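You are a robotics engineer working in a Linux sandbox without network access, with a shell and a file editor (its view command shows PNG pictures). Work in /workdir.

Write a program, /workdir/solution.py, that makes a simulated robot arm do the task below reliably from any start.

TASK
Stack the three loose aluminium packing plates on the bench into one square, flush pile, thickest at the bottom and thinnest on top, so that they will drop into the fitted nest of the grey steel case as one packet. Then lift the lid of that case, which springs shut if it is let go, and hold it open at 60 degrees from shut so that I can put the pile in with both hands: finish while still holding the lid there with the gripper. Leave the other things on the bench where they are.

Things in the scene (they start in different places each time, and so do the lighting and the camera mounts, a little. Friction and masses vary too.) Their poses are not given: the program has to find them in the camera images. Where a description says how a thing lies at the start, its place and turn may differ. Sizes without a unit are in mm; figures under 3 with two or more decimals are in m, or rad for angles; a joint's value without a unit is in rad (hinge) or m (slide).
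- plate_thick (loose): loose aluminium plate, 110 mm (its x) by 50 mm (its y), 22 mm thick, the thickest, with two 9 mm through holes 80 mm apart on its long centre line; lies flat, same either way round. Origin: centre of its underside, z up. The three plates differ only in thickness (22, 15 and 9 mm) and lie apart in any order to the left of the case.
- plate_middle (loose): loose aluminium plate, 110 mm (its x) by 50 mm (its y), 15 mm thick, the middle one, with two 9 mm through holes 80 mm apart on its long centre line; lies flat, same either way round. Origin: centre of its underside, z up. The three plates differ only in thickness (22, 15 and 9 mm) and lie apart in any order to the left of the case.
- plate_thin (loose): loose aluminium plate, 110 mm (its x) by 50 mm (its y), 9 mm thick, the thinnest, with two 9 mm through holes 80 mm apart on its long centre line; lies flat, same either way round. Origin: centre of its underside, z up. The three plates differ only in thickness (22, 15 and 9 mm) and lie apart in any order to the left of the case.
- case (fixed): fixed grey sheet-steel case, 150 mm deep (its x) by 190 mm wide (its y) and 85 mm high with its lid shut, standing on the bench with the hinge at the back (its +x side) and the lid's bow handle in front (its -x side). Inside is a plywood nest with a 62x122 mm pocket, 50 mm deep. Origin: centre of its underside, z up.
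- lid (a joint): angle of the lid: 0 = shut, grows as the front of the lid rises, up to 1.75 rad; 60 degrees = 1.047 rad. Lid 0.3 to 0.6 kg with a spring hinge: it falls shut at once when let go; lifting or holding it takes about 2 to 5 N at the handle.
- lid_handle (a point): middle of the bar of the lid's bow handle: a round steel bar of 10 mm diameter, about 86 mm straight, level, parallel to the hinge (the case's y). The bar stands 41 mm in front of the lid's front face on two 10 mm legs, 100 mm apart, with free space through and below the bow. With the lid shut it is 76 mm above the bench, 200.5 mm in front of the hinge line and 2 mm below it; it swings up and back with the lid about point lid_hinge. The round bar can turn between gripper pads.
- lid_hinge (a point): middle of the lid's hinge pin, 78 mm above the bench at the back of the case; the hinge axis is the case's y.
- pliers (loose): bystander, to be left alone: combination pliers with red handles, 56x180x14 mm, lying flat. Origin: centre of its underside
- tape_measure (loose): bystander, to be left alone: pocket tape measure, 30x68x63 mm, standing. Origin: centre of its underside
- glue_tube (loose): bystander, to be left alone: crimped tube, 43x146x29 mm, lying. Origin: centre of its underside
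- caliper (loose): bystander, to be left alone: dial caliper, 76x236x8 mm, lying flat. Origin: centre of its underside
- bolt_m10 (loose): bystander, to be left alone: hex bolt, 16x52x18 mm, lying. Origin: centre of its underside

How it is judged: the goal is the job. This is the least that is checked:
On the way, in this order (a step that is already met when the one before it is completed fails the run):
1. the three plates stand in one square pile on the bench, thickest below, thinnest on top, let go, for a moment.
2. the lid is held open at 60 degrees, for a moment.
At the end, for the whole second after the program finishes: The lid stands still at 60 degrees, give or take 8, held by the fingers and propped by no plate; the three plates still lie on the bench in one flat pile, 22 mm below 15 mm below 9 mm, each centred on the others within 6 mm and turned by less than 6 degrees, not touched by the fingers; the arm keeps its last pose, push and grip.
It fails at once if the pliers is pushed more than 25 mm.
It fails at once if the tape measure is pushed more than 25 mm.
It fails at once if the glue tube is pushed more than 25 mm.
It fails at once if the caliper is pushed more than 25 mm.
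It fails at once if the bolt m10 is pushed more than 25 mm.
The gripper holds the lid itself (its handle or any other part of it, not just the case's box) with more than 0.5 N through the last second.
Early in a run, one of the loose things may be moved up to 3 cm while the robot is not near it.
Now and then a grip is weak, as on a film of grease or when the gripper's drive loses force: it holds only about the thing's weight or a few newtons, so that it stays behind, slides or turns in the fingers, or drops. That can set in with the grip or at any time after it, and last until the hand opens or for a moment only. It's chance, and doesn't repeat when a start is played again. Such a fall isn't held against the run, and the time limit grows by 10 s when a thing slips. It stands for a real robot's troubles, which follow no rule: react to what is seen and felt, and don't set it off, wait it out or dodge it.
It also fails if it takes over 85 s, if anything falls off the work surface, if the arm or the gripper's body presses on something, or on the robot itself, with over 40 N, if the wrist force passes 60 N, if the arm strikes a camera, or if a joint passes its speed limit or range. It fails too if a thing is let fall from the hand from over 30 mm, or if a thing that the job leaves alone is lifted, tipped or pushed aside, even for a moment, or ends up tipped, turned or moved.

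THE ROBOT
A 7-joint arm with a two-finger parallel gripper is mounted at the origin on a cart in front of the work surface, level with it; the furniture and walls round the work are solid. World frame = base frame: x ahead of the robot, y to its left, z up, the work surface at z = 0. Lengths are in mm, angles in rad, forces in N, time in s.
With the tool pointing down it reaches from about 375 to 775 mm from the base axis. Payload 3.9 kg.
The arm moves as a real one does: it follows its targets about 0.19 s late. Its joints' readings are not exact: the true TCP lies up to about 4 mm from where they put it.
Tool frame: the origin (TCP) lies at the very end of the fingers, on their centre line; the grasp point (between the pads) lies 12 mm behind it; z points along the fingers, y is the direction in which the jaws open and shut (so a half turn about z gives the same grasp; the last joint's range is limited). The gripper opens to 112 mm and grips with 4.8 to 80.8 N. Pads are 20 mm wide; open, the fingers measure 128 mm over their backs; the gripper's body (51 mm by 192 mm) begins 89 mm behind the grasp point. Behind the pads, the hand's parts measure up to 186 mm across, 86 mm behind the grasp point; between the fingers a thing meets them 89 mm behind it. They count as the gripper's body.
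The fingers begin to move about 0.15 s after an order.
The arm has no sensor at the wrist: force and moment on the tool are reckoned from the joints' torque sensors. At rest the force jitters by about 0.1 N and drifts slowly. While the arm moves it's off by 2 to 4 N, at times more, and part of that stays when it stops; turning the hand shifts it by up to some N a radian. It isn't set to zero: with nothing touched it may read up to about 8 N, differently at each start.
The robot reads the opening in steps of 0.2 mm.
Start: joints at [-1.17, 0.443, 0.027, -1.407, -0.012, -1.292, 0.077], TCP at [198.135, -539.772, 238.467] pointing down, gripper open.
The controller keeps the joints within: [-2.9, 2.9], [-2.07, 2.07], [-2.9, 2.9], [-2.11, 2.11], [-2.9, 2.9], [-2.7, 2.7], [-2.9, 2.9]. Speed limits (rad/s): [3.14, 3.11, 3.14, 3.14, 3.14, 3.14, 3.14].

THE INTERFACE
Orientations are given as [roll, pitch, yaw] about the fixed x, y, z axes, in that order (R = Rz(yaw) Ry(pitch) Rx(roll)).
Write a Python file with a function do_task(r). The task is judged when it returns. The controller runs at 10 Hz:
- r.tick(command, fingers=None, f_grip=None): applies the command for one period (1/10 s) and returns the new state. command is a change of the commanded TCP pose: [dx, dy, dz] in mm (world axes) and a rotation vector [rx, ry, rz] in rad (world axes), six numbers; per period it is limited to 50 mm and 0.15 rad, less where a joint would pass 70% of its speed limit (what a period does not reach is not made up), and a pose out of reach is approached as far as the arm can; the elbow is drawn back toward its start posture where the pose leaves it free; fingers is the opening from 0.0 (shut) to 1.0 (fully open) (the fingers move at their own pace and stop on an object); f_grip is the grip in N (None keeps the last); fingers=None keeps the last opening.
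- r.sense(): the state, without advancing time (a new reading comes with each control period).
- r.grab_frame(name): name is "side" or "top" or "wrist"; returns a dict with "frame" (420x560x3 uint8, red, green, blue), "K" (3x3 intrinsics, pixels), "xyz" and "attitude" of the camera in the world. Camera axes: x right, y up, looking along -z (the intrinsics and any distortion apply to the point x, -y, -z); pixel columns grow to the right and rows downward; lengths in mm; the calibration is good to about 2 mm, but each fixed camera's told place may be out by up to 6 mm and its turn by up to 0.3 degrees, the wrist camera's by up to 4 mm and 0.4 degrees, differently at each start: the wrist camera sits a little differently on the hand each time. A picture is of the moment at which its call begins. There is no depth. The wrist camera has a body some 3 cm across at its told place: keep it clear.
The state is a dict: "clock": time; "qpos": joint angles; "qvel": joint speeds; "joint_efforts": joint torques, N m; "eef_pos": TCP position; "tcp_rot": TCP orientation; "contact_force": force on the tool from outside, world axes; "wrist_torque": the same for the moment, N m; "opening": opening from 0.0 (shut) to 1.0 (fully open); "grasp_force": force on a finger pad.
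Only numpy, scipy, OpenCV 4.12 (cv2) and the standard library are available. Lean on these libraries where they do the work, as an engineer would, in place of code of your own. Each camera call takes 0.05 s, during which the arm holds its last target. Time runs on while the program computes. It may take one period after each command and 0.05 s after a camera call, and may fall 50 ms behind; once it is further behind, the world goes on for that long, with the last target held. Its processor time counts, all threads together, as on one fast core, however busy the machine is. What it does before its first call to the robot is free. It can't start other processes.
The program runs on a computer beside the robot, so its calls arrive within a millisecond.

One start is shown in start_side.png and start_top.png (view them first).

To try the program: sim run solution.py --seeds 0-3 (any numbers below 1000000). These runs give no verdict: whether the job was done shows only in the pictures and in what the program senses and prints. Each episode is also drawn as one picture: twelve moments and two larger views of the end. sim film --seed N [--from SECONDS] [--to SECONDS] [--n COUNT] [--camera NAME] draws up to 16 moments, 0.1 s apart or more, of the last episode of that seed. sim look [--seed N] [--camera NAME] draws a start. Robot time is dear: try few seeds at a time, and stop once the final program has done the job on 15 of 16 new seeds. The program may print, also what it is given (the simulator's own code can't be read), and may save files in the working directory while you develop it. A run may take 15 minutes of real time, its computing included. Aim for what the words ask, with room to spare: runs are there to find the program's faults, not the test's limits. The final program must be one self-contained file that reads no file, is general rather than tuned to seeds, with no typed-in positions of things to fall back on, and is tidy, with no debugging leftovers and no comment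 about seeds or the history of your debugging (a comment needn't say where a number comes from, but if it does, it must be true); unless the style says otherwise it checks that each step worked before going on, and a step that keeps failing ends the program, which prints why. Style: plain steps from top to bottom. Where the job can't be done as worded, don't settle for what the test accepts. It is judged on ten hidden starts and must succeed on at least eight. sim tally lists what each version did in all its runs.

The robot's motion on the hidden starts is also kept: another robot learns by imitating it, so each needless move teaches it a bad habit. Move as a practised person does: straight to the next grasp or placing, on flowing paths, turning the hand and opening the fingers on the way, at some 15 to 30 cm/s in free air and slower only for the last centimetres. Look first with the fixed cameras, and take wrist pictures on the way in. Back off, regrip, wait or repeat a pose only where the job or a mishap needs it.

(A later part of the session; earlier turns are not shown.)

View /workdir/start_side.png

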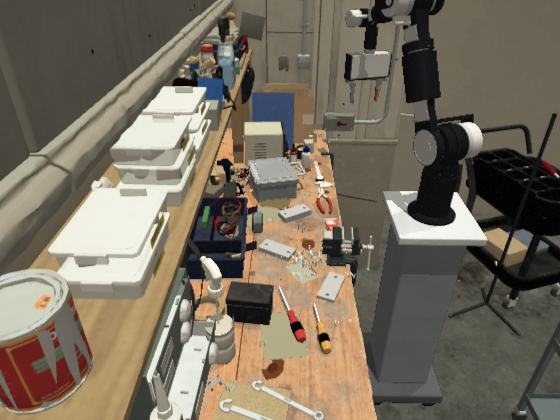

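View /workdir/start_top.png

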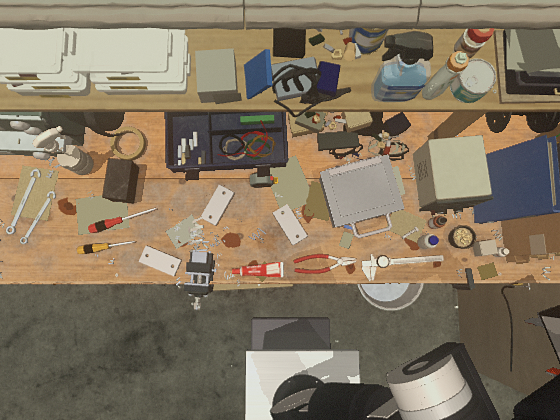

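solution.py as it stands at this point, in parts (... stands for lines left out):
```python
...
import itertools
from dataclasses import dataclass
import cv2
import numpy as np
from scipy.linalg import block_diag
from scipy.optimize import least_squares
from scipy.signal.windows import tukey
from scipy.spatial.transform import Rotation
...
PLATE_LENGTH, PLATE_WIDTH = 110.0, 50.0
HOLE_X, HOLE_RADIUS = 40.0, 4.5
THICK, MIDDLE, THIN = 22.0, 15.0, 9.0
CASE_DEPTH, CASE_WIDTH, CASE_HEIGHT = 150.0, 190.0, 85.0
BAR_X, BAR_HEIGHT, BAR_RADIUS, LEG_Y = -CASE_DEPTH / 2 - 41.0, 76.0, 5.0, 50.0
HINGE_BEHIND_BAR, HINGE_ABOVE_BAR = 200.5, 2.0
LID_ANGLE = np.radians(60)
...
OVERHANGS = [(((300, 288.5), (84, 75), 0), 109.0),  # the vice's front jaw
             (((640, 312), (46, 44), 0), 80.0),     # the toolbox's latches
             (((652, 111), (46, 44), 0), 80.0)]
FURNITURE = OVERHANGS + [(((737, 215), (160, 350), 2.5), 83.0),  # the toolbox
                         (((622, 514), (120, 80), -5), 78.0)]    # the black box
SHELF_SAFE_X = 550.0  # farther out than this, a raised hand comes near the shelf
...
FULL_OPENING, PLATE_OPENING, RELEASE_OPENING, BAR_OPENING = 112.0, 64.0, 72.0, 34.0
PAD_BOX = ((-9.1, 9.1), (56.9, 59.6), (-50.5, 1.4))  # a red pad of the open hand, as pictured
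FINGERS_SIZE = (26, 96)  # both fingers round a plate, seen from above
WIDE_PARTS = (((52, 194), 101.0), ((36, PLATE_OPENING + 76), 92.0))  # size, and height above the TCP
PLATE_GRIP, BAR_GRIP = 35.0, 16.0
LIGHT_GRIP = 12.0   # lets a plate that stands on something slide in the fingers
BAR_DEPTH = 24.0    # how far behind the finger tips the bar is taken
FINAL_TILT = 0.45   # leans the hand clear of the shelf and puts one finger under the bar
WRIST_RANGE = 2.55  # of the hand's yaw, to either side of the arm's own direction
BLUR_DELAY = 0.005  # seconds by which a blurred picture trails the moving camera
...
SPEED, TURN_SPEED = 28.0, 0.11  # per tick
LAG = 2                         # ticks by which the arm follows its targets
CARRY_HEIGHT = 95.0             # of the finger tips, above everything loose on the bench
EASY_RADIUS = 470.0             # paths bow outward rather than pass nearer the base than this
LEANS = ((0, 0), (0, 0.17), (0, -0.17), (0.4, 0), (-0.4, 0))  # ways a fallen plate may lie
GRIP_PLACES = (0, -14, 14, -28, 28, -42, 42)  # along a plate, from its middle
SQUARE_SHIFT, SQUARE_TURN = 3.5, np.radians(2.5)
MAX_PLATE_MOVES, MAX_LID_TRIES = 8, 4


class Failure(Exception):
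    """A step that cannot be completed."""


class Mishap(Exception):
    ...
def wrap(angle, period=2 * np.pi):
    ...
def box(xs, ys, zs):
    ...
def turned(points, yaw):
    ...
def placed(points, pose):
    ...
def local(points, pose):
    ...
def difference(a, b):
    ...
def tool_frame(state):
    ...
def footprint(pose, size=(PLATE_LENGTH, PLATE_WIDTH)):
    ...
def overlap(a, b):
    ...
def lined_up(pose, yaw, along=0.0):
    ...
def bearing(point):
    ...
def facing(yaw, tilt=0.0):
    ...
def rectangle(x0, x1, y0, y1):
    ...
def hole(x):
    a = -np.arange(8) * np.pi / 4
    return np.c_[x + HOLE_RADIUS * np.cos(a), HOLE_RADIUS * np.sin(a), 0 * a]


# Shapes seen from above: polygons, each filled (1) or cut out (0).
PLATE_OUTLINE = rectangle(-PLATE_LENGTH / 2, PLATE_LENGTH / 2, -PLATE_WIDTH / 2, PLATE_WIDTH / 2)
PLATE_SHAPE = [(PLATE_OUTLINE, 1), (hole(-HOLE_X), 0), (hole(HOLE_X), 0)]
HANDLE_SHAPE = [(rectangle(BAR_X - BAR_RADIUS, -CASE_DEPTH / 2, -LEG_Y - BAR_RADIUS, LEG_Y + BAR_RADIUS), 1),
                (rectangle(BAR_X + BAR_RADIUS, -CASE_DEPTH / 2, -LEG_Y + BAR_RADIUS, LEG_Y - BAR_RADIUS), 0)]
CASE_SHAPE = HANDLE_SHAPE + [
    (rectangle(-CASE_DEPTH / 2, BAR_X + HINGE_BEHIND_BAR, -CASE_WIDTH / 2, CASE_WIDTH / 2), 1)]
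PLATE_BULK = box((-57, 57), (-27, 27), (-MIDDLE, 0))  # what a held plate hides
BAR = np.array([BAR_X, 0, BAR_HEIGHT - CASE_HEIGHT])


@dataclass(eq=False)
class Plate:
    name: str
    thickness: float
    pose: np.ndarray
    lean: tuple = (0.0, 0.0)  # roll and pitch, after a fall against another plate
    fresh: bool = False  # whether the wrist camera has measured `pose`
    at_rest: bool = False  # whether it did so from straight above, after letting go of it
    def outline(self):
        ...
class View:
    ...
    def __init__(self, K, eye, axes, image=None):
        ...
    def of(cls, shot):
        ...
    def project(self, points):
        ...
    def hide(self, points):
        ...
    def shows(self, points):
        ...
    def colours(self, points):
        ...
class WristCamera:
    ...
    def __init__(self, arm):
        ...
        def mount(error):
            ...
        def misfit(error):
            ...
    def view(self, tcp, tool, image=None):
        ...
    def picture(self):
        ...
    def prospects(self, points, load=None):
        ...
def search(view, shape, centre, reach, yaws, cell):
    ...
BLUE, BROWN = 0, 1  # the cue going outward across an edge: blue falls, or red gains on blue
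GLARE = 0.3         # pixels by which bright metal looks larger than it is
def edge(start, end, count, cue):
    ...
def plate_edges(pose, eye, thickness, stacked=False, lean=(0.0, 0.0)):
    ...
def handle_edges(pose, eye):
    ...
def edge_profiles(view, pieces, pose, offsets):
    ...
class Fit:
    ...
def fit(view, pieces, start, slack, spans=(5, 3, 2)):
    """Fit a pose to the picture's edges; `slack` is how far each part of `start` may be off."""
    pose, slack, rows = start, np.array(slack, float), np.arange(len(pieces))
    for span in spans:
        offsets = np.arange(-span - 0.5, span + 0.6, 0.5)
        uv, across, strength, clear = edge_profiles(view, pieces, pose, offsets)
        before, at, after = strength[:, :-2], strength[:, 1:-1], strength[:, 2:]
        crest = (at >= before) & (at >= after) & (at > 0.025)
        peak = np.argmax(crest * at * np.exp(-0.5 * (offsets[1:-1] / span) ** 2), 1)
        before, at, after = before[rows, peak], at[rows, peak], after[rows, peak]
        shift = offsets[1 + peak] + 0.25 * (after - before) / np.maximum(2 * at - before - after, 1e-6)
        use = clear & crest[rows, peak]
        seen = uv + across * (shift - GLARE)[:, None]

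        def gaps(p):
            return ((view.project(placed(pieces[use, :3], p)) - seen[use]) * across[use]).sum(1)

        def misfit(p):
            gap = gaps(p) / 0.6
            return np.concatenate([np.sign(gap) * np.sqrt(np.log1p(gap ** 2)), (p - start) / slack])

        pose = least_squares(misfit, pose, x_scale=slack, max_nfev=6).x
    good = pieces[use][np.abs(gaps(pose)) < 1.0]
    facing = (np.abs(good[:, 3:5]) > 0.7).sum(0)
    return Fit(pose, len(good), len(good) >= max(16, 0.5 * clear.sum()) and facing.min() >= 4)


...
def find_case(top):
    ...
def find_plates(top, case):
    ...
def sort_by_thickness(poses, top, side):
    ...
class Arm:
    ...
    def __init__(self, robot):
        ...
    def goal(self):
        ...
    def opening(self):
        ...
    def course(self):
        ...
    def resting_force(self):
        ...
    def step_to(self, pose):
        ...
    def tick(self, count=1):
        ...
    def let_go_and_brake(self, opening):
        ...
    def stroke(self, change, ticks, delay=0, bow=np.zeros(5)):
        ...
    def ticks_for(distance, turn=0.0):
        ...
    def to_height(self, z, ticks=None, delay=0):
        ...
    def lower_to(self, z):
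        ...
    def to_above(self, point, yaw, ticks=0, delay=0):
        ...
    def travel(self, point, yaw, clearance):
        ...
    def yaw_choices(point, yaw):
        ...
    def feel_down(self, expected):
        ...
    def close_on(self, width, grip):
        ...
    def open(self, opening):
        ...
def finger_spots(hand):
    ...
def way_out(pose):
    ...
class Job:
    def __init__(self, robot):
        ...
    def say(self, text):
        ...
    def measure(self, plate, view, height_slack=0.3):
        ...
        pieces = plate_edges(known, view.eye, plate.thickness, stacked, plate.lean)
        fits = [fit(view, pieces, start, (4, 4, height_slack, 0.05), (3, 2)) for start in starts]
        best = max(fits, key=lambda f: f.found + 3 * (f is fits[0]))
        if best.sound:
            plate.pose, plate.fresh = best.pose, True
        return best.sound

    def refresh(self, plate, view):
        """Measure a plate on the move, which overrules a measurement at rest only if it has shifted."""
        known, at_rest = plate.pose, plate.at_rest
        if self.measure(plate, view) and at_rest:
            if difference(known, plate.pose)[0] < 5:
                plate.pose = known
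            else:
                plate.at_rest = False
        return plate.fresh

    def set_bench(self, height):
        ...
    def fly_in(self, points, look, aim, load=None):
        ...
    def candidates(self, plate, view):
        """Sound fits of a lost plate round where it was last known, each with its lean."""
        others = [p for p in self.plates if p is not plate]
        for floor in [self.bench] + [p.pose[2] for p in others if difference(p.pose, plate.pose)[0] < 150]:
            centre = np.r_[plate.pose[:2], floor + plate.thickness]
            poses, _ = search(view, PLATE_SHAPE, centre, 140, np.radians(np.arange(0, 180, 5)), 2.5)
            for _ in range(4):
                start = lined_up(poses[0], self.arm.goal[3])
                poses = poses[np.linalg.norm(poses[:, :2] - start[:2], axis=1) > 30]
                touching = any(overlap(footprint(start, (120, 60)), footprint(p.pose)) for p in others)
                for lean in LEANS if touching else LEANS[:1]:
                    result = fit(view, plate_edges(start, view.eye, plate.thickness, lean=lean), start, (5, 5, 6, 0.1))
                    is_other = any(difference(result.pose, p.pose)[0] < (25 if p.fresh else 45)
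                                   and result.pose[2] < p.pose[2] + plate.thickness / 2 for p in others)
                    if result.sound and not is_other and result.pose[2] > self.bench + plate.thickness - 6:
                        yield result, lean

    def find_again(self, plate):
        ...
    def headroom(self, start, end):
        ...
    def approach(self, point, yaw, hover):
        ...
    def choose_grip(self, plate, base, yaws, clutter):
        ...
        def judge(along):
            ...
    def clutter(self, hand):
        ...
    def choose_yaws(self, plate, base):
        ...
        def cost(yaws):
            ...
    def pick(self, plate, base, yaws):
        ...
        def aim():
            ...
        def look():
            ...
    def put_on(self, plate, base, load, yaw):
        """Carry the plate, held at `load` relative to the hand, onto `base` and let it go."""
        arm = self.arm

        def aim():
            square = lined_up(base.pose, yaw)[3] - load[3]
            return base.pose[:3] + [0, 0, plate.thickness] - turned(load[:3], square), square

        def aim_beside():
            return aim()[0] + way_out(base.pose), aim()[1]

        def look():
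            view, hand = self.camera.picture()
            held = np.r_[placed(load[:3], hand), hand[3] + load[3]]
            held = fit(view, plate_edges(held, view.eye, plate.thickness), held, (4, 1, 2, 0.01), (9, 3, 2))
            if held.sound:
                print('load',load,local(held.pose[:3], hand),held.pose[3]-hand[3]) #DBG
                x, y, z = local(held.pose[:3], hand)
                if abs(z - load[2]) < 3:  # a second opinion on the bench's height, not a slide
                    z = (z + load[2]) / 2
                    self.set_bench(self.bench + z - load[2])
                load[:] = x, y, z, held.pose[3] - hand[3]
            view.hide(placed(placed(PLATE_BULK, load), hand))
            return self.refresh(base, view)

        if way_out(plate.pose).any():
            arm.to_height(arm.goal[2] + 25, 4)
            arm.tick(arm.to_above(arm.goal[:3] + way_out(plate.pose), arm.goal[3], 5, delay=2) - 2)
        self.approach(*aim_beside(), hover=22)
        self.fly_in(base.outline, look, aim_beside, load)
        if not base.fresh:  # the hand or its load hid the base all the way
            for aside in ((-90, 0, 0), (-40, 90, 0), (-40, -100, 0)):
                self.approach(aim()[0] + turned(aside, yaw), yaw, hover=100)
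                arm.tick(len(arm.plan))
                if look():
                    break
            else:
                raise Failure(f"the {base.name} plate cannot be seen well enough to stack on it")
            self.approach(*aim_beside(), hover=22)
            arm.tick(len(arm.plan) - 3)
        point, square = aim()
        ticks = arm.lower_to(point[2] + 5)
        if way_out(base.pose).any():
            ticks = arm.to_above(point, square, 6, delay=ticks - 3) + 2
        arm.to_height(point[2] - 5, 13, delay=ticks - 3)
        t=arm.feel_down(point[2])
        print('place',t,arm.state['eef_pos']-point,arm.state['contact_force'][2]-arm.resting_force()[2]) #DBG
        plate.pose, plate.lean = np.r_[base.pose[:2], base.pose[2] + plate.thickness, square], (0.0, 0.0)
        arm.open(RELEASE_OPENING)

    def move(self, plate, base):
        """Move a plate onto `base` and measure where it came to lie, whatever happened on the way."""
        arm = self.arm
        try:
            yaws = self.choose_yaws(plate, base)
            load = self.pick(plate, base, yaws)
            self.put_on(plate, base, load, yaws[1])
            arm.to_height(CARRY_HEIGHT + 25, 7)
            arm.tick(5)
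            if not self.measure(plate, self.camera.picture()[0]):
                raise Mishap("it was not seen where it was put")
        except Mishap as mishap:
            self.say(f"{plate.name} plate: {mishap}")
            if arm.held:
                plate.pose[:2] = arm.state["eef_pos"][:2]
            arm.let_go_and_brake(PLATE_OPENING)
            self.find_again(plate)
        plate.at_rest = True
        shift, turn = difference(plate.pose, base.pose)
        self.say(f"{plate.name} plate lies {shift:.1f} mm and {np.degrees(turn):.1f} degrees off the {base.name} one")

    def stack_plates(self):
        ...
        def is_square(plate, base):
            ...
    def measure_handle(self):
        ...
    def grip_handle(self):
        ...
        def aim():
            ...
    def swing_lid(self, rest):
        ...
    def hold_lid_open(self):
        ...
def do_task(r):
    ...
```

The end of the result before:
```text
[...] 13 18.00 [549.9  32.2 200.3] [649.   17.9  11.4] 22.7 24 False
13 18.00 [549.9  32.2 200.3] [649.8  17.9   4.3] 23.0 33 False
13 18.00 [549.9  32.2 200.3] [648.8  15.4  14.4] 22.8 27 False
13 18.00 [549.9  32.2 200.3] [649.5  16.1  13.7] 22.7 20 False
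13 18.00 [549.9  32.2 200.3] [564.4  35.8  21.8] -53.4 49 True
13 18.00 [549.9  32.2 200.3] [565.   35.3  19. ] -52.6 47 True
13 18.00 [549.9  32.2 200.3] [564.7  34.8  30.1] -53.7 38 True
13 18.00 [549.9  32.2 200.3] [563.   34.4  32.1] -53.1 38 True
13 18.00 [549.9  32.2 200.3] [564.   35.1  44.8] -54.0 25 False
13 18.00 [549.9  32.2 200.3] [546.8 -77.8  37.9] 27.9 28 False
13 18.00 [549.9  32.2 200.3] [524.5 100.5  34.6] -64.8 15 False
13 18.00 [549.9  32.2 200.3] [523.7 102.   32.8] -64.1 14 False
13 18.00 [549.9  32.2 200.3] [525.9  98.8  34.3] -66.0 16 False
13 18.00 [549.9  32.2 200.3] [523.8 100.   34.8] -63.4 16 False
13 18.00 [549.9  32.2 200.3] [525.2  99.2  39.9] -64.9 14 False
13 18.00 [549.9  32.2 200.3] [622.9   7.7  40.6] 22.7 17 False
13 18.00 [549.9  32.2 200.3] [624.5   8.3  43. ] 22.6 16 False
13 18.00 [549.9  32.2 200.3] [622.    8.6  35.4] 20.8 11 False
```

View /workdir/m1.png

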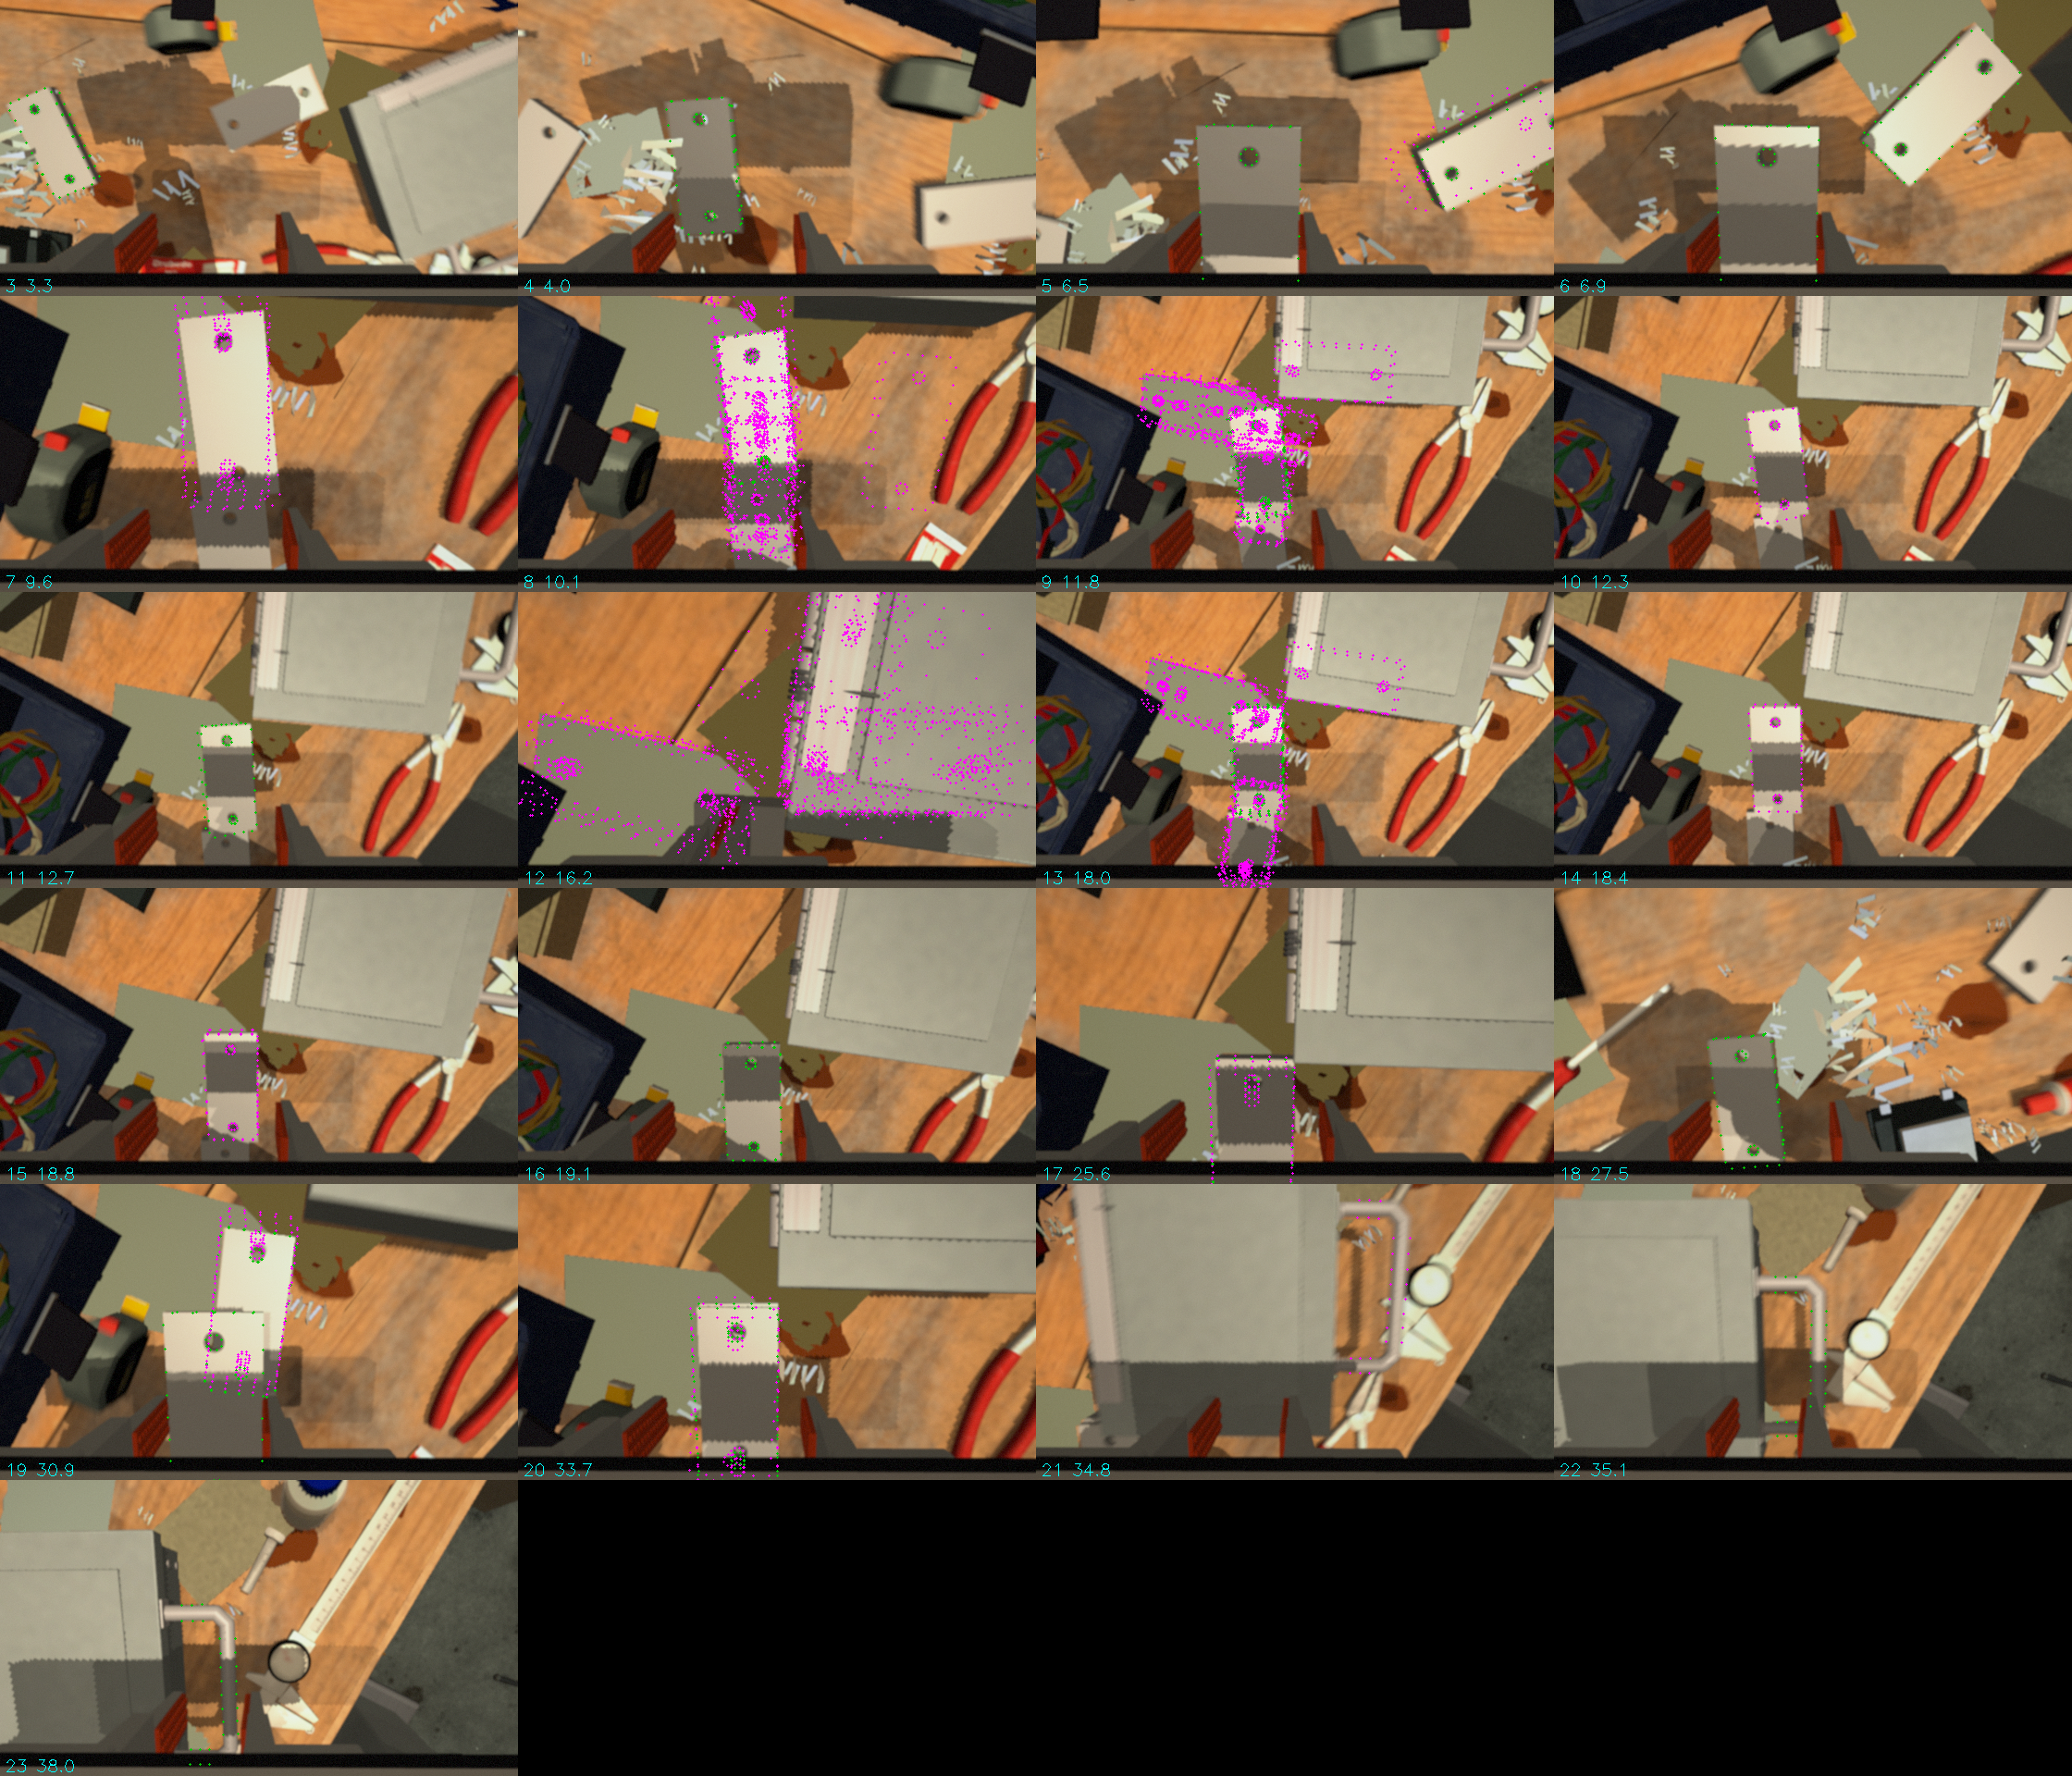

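```bash
cd /workdir && ls -t data/r_*.pkl | head -20 && cat > ht.py <<'E'
import sys,pickle,glob,os,numpy as np
from solution import *
np.set_printoptions(precision=1,suppress=True,linewidth=200)
for fn in sorted(glob.glob('data/r_*.pkl'),key=os.path.getmtime)[-20:]:
    L=pickle.load(open(fn,'rb'))
    class R:
        i=2
        def sense(s): return L['f'][s.i][1]
        def grab_frame(s,n): return L['f'][s.i][2]
    r=R(); arm=Arm(r); cam=WristCamera(arm)
    by={}
    for i,p,n,ok,uv in L['fit']: by.setdefault(i,[]).append((p,n,ok))
    for i,fs in by.items():
        s=L['f'][i][1]
        if len(fs)==6 and s['opening']*112>68 and i>2:
            r.i=i; arm.state=s; v=cam.picture()[0]
            p,n,ok=max(fs,key=lambda f:f[1]+3*(f is fs[0]))
            th=15 if p[2]<41.5 else 9
            pcs=plate_edges(p,v.eye,th,True)
            a=fit(v,pcs,p,(4,4,6,.05),(5,3,2))
            ray=p[:3]-v.eye; low=p+np.r_[ray*(-th)/ray[2],0]
            b=fit(v,pcs,low,(4,4,6,.05),(5,3,2))
            c=fit(v,pcs,low,(4,4,.3,.05),(3,2))
            print(fn[7:-4],i,th,'%.0f'%s['eef_pos'][2],n,ok,'free dz %.1f n %d | from low dz %.1f n %d | low fixed n %d'%(a.pose[2]-p[2],a.found,b.pose[2]-p[2],b.found,c.found))
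E
python ht.py
```

```text
data/r_103833.pkl
data/r_85065.pkl
data/r_84712.pkl
data/r_103665.pkl
data/r_89302.pkl
data/r_78017.pkl
data/r_100725.pkl
data/r_92773.pkl
data/r_68860.pkl
data/r_67744.pkl
data/r_80094.pkl
data/r_91741.pkl
data/r_85710.pkl
data/r_90574.pkl
data/r_98505.pkl
data/r_98697.pkl
data/r_81279.pkl
data/r_104351.pkl
67744 6 15 75 32 True free dz -0.2 n 41 | from low dz -0.4 n 39 | low fixed n 18
67744 11 9 81 38 True free dz -0.3 n 39 | from low dz -0.2 n 39 | low fixed n 20
68860 7 15 76 22 True free dz 5.0 n 27 | from low dz -1.5 n 25 | low fixed n 21
68860 10 9 83 28 True free dz 2.3 n 29 | from low dz -0.4 n 27 | low fixed n 17
92773 7 15 75 37 True free dz -2.0 n 37 | from low dz -2.4 n 36 | low fixed n 20
92773 11 9 81 33 True free dz 0.6 n 35 | from low dz 0.3 n 36 | low fixed n 22
100725 6 15 75 35 True free dz -0.8 n 35 | from low dz -1.2 n 36 | low fixed n 14
100725 10 9 82 35 True free dz -0.4 n 35 | from low dz -0.8 n 33 | low fixed n 20
78017 6 15 75 38 True free dz -1.2 n 37 | from low dz -1.6 n 38 | low fixed n 15
78017 10 9 81 41 True free dz -1.0 n 37 | from low dz -1.2 n 37 | low fixed n 25
89302 6 15 72 32 True free dz -0.7 n 32 | from low dz -1.1 n 32 | low fixed n 14
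89302 9 9 81 34 True free dz 2.9 n 32 | from low dz 2.7 n 34 | low fixed n 18
103665 7 15 75 34 True free dz 2.6 n 37 | from low dz 2.1 n 37 | low fixed n 20
103665 11 9 83 37 True free dz -0.4 n 43 | from low dz -0.5 n 43 | low fixed n 35
84712 7 15 75 12 False free dz 0.7 n 12 | from low dz -16.6 n 10 | low fixed n 4
85065 6 15 76 21 True free dz -11.6 n 28 | from low dz -14.1 n 29 | low fixed n 29
103833 7 15 74 25 False free dz -14.0 n 43 | from low dz -14.6 n 44 | low fixed n 36
103833 17 15 71 21 True free dz -11.8 n 25 | from low dz -14.5 n 25 | low fixed n 14
103833 20 9 78 23 True free dz -15.2 n 31 | from low dz -15.6 n 31 | low fixed n 22
```

```bash
cd /workdir && cp solution.py sol_before_final.py && cat > e.py <<'E'
exec(open('ed.py').read())
import re
s=re.sub(r'(?m)^.*#DBG\n','',s)
rep("        t=arm.feel_down(point[2])\n","        arm.feel_down(point[2])\n")
rep('''    def refresh(self, plate, view):''','''    def seems_lower(self, plate, view):
        """Whether what was just measured as this plate is rather the one it should lie on."""
        ray = plate.pose[:3] - view.eye
        below = plate.pose - np.r_[ray * plate.thickness / ray[2], 0]
        pieces = plate_edges(plate.pose, view.eye, plate.thickness, stacked=True)
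        here, lower = fit(view, pieces, plate.pose, (4, 4, 0.3, 0.05), (2,)), fit(view, pieces, below, (4, 4, 6, 0.05))
        return lower.found > here.found and lower.pose[2] < plate.pose[2] - 0.6 * plate.thickness

    def refresh(self, plate, view):''')
rep('''            if not self.measure(plate, self.camera.picture()[0]):
                raise Mishap("it was not seen where it was put")''','''            view = self.camera.picture()[0]
            if not self.measure(plate, view) or self.seems_lower(plate, view):
                raise Mishap("it was not seen where it was put")''')
rep('''                    is_other = any(difference(result.pose, p.pose)[0] < (25 if p.fresh else 45)
                                   and result.pose[2] < p.pose[2] + plate.thickness / 2 for p in others)
''','''                    is_other = any(difference(result.pose, p.pose)[0] < (25 if p.fresh else 45)
                                   and (any(lean) or result.pose[2] < p.pose[2] + plate.thickness / 2)
                                   for p in others)
''')
rep("MAX_PLATE_MOVES, MAX_LID_TRIES = 8, 4","MAX_PLATE_MOVES, MAX_LID_TRIES = 7, 4")
rep('''    facing = (np.abs(good[:, 3:5]) > 0.7).sum(0)
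    return Fit(pose, len(good), len(good) >= max(16, 0.5 * clear.sum()) and facing.min() >= 4)''','''    per_axis = (np.abs(good[:, 3:5]) > 0.7).sum(0)
    return Fit(pose, len(good), len(good) >= max(16, 0.5 * clear.sum()) and per_axis.min() >= 4)''')
rep('''    lean: tuple = (0.0, 0.0)  # roll and pitch, after a fall against another plate
    fresh: bool = False  # whether the wrist camera has measured `pose`
    at_rest: bool = False  # whether''','''    lean: tuple = (0.0, 0.0)  # roll and pitch, after a fall against another plate
    fresh: bool = False       # whether the wrist camera has measured `pose`
    at_rest: bool = False     # whether''')
save()
E
python e.py; grep -n "DBG\|print(" solution.py; awk 'length>120{print FILENAME": "FNR": "length}' solution.py
(cat solution.py inj.py; echo "OFF=[-62,5,0]"; cat hook.py) > dev2.py; sim run dev2.py --seeds 43
```

```text
100:def footprint(pose, size=(PLATE_LENGTH, PLATE_WIDTH)):
410:        if not any(overlap(footprint(pose, (PLATE_LENGTH - 8, PLATE_WIDTH - 8)), footprint(other)) for other in found):
587:        outline = footprint(pose + [shift, 0, 0, 0], (PLATE_LENGTH + 6, PLATE_WIDTH + 6))
600:        self.obstacles = FURNITURE + [(footprint(self.case, (CASE_DEPTH + 10, CASE_WIDTH + 10)), CASE_HEIGHT)]
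604:        print(f"{self.arm.state['clock']:5.1f} s: {text}")
680:                touching = any(overlap(footprint(start, (120, 60)), footprint(p.pose)) for p in others)
728:                for outline, top in self.obstacles if overlap(footprint(hand, size), outline)])
729:            area = sum(overlap(footprint(pose, FINGERS_SIZE), outline)
731:            area += sum(overlap(footprint(finger, (26, 16)), footprint(other.pose))
784:                  and overlap(footprint(arm.goal[:4], (22, PLATE_OPENING + 20)), footprint(other.pose))]
884:            elif thin.pose[2] > middle.pose[2] and overlap(footprint(thin.pose), footprint(middle.pose)):
965:        print(f"Stopped: {failure}")
seed 43: ran (36.65 s, 1.0 s of it while the program computed)
  peaks (forces smoothed over 0.04 s; joint_speed as a share of its limit): {'wrist_N': 12.78, 'joint_speed': 0.2}
  printed:
      9.6 s: middle plate: it was not seen where it was put
     12.9 s: middle plate lies 115.7 mm and 9.9 degrees off the thick one
     18.6 s: middle plate lies 1.4 mm and 0.0 degrees off the thick one
     26.4 s: thin plate lies 0.4 mm and 0.0 degrees off the middle one
     30.3 s: handle: injected
     35.2 s: the pile is made and the lid is held open
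    data/r_103833.pkl
seed 43 drawn, picture: /workdir/pics/film_70_43.png
1 run
```

```bash
cd /workdir && python -m pyflakes solution.py 2>/dev/null; sim run solution.py --seeds 100-103
```

```text
seed 100: stopped at 10.98 s: the force at the wrist passed 60 N (10.98 s, 0.17 s of it while the program computed)
  peaks (forces smoothed over 0.04 s; joint_speed as a share of its limit): {'wrist_N': 60.07, 'joint_speed': 0.25}
  printed:
      8.8 s: middle plate lies 0.5 mm and 0.2 degrees off the thick one
     10.8 s: thin plate: a finger met something beside it
seed 101: ran (25.42 s, 0.23 s of it while the program computed)
  peaks (forces smoothed over 0.04 s; joint_speed as a share of its limit): {'wrist_N': 21.01, 'joint_speed': 0.22}
  printed:
      9.3 s: middle plate lies 0.9 mm and 0.4 degrees off the thick one
     17.1 s: thin plate lies 0.9 mm and 0.1 degrees off the middle one
     24.1 s: the pile is made and the lid is held open
seed 102: ran (43.97 s, 3.42 s of it while the program computed)
  peaks (forces smoothed over 0.04 s; joint_speed as a share of its limit): {'wrist_N': 28.7, 'joint_speed': 0.31}
  printed:
     13.8 s: middle plate: it was not seen where it was put
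     14.3 s: middle plate lies 2.0 mm and 0.2 degrees off the thick one
     18.6 s: middle plate: it was not seen where it was put
     20.5 s: middle plate lies 1.9 mm and 0.1 degrees off the thick one
     28.6 s: thin plate: it was not seen where it was put
     30.5 s: thin plate lies 2.5 mm and 0.0 degrees off the middle one
     33.8 s: thin plate: the fingers shut to 0 mm instead of 50 mm
     35.8 s: thin plate lies 2.7 mm and 0.0 degrees off the middle one
     42.7 s: the pile is made and the lid is held open
seed 103: ran (23.86 s, 0.26 s of it while the program computed)
  peaks (forces smoothed over 0.04 s; joint_speed as a share of its limit): {'wrist_N': 14.28, 'joint_speed': 0.18}
  printed:
      9.6 s: middle plate lies 0.3 mm and 0.0 degrees off the thick one
     16.2 s: thin plate lies 0.6 mm and 0.3 degrees off the middle one
     22.6 s: the pile is made and the lid is held open
seed 100 drawn, picture: /workdir/pics/film_74_100.png
seed 101 drawn, picture: /workdir/pics/film_74_101.png
seed 102 drawn, picture: /workdir/pics/film_74_102.png
seed 103 drawn, picture: /workdir/pics/film_74_103.png
4 run
```

View /workdir/pics/film_74_100.png

View /workdir/pics/film_74_102.png

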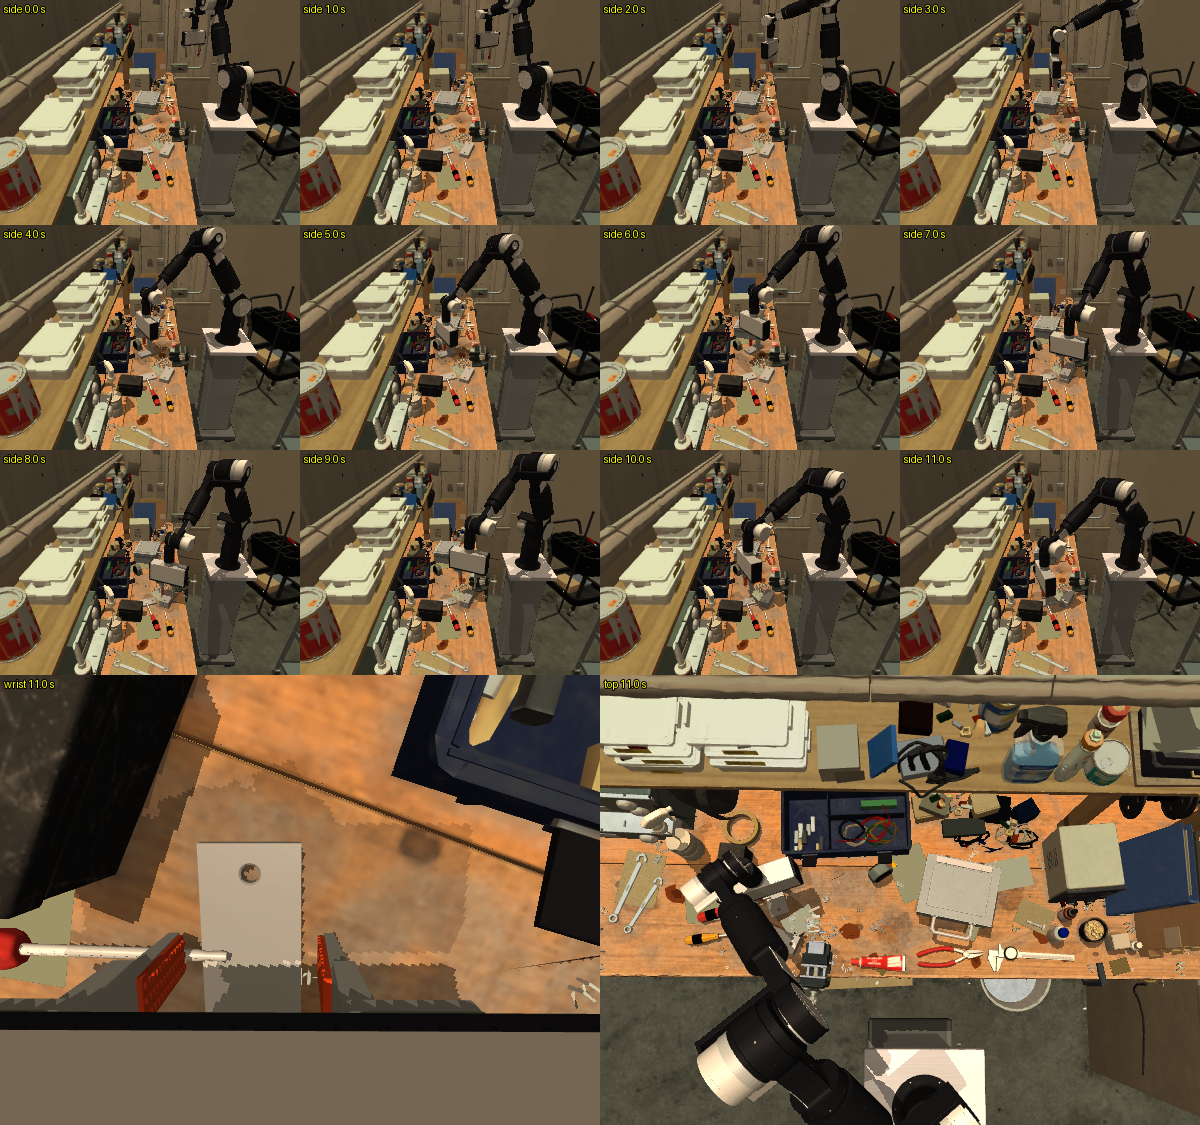

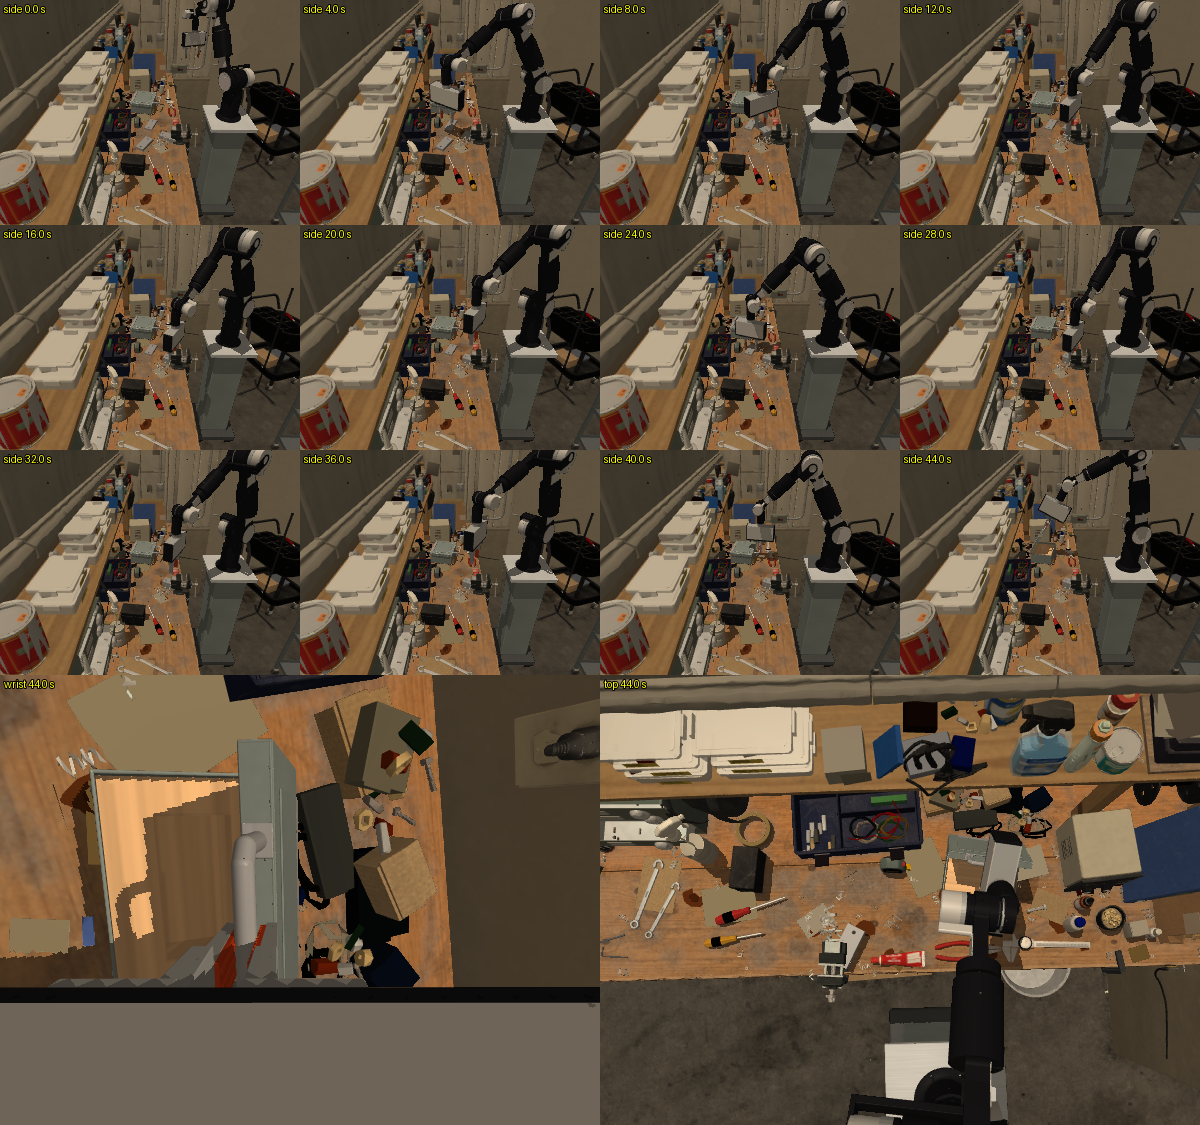

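```bash
cd /workdir && cat solution.py hook.py > dev.py; sim run dev.py --seeds 100,102 | grep -v drawn
```

```text
seed 100: stopped at 11.27 s: the force at the wrist passed 60 N (11.27 s, 0.33 s of it while the program computed)
  peaks (forces smoothed over 0.04 s; joint_speed as a share of its limit): {'wrist_N': 60.62, 'joint_speed': 0.26}
  printed:
      8.9 s: middle plate lies 0.5 mm and 0.2 degrees off the thick one
     11.2 s: thin plate: a finger met something beside it
    data/r_95769.pkl
seed 102: ran (23.69 s, 1.94 s of it while the program computed)
  peaks (forces smoothed over 0.04 s; joint_speed as a share of its limit): {'wrist_N': 20.89, 'joint_speed': 0.31}
  printed:
     13.8 s: middle plate: it was not seen where it was put
     14.3 s: middle plate lies 2.7 mm and 0.1 degrees off the thick one
     16.9 s: middle plate: it slipped from the fingers
    Stopped: the middle plate cannot be found again
    data/r_85892.pkl
2 run
```

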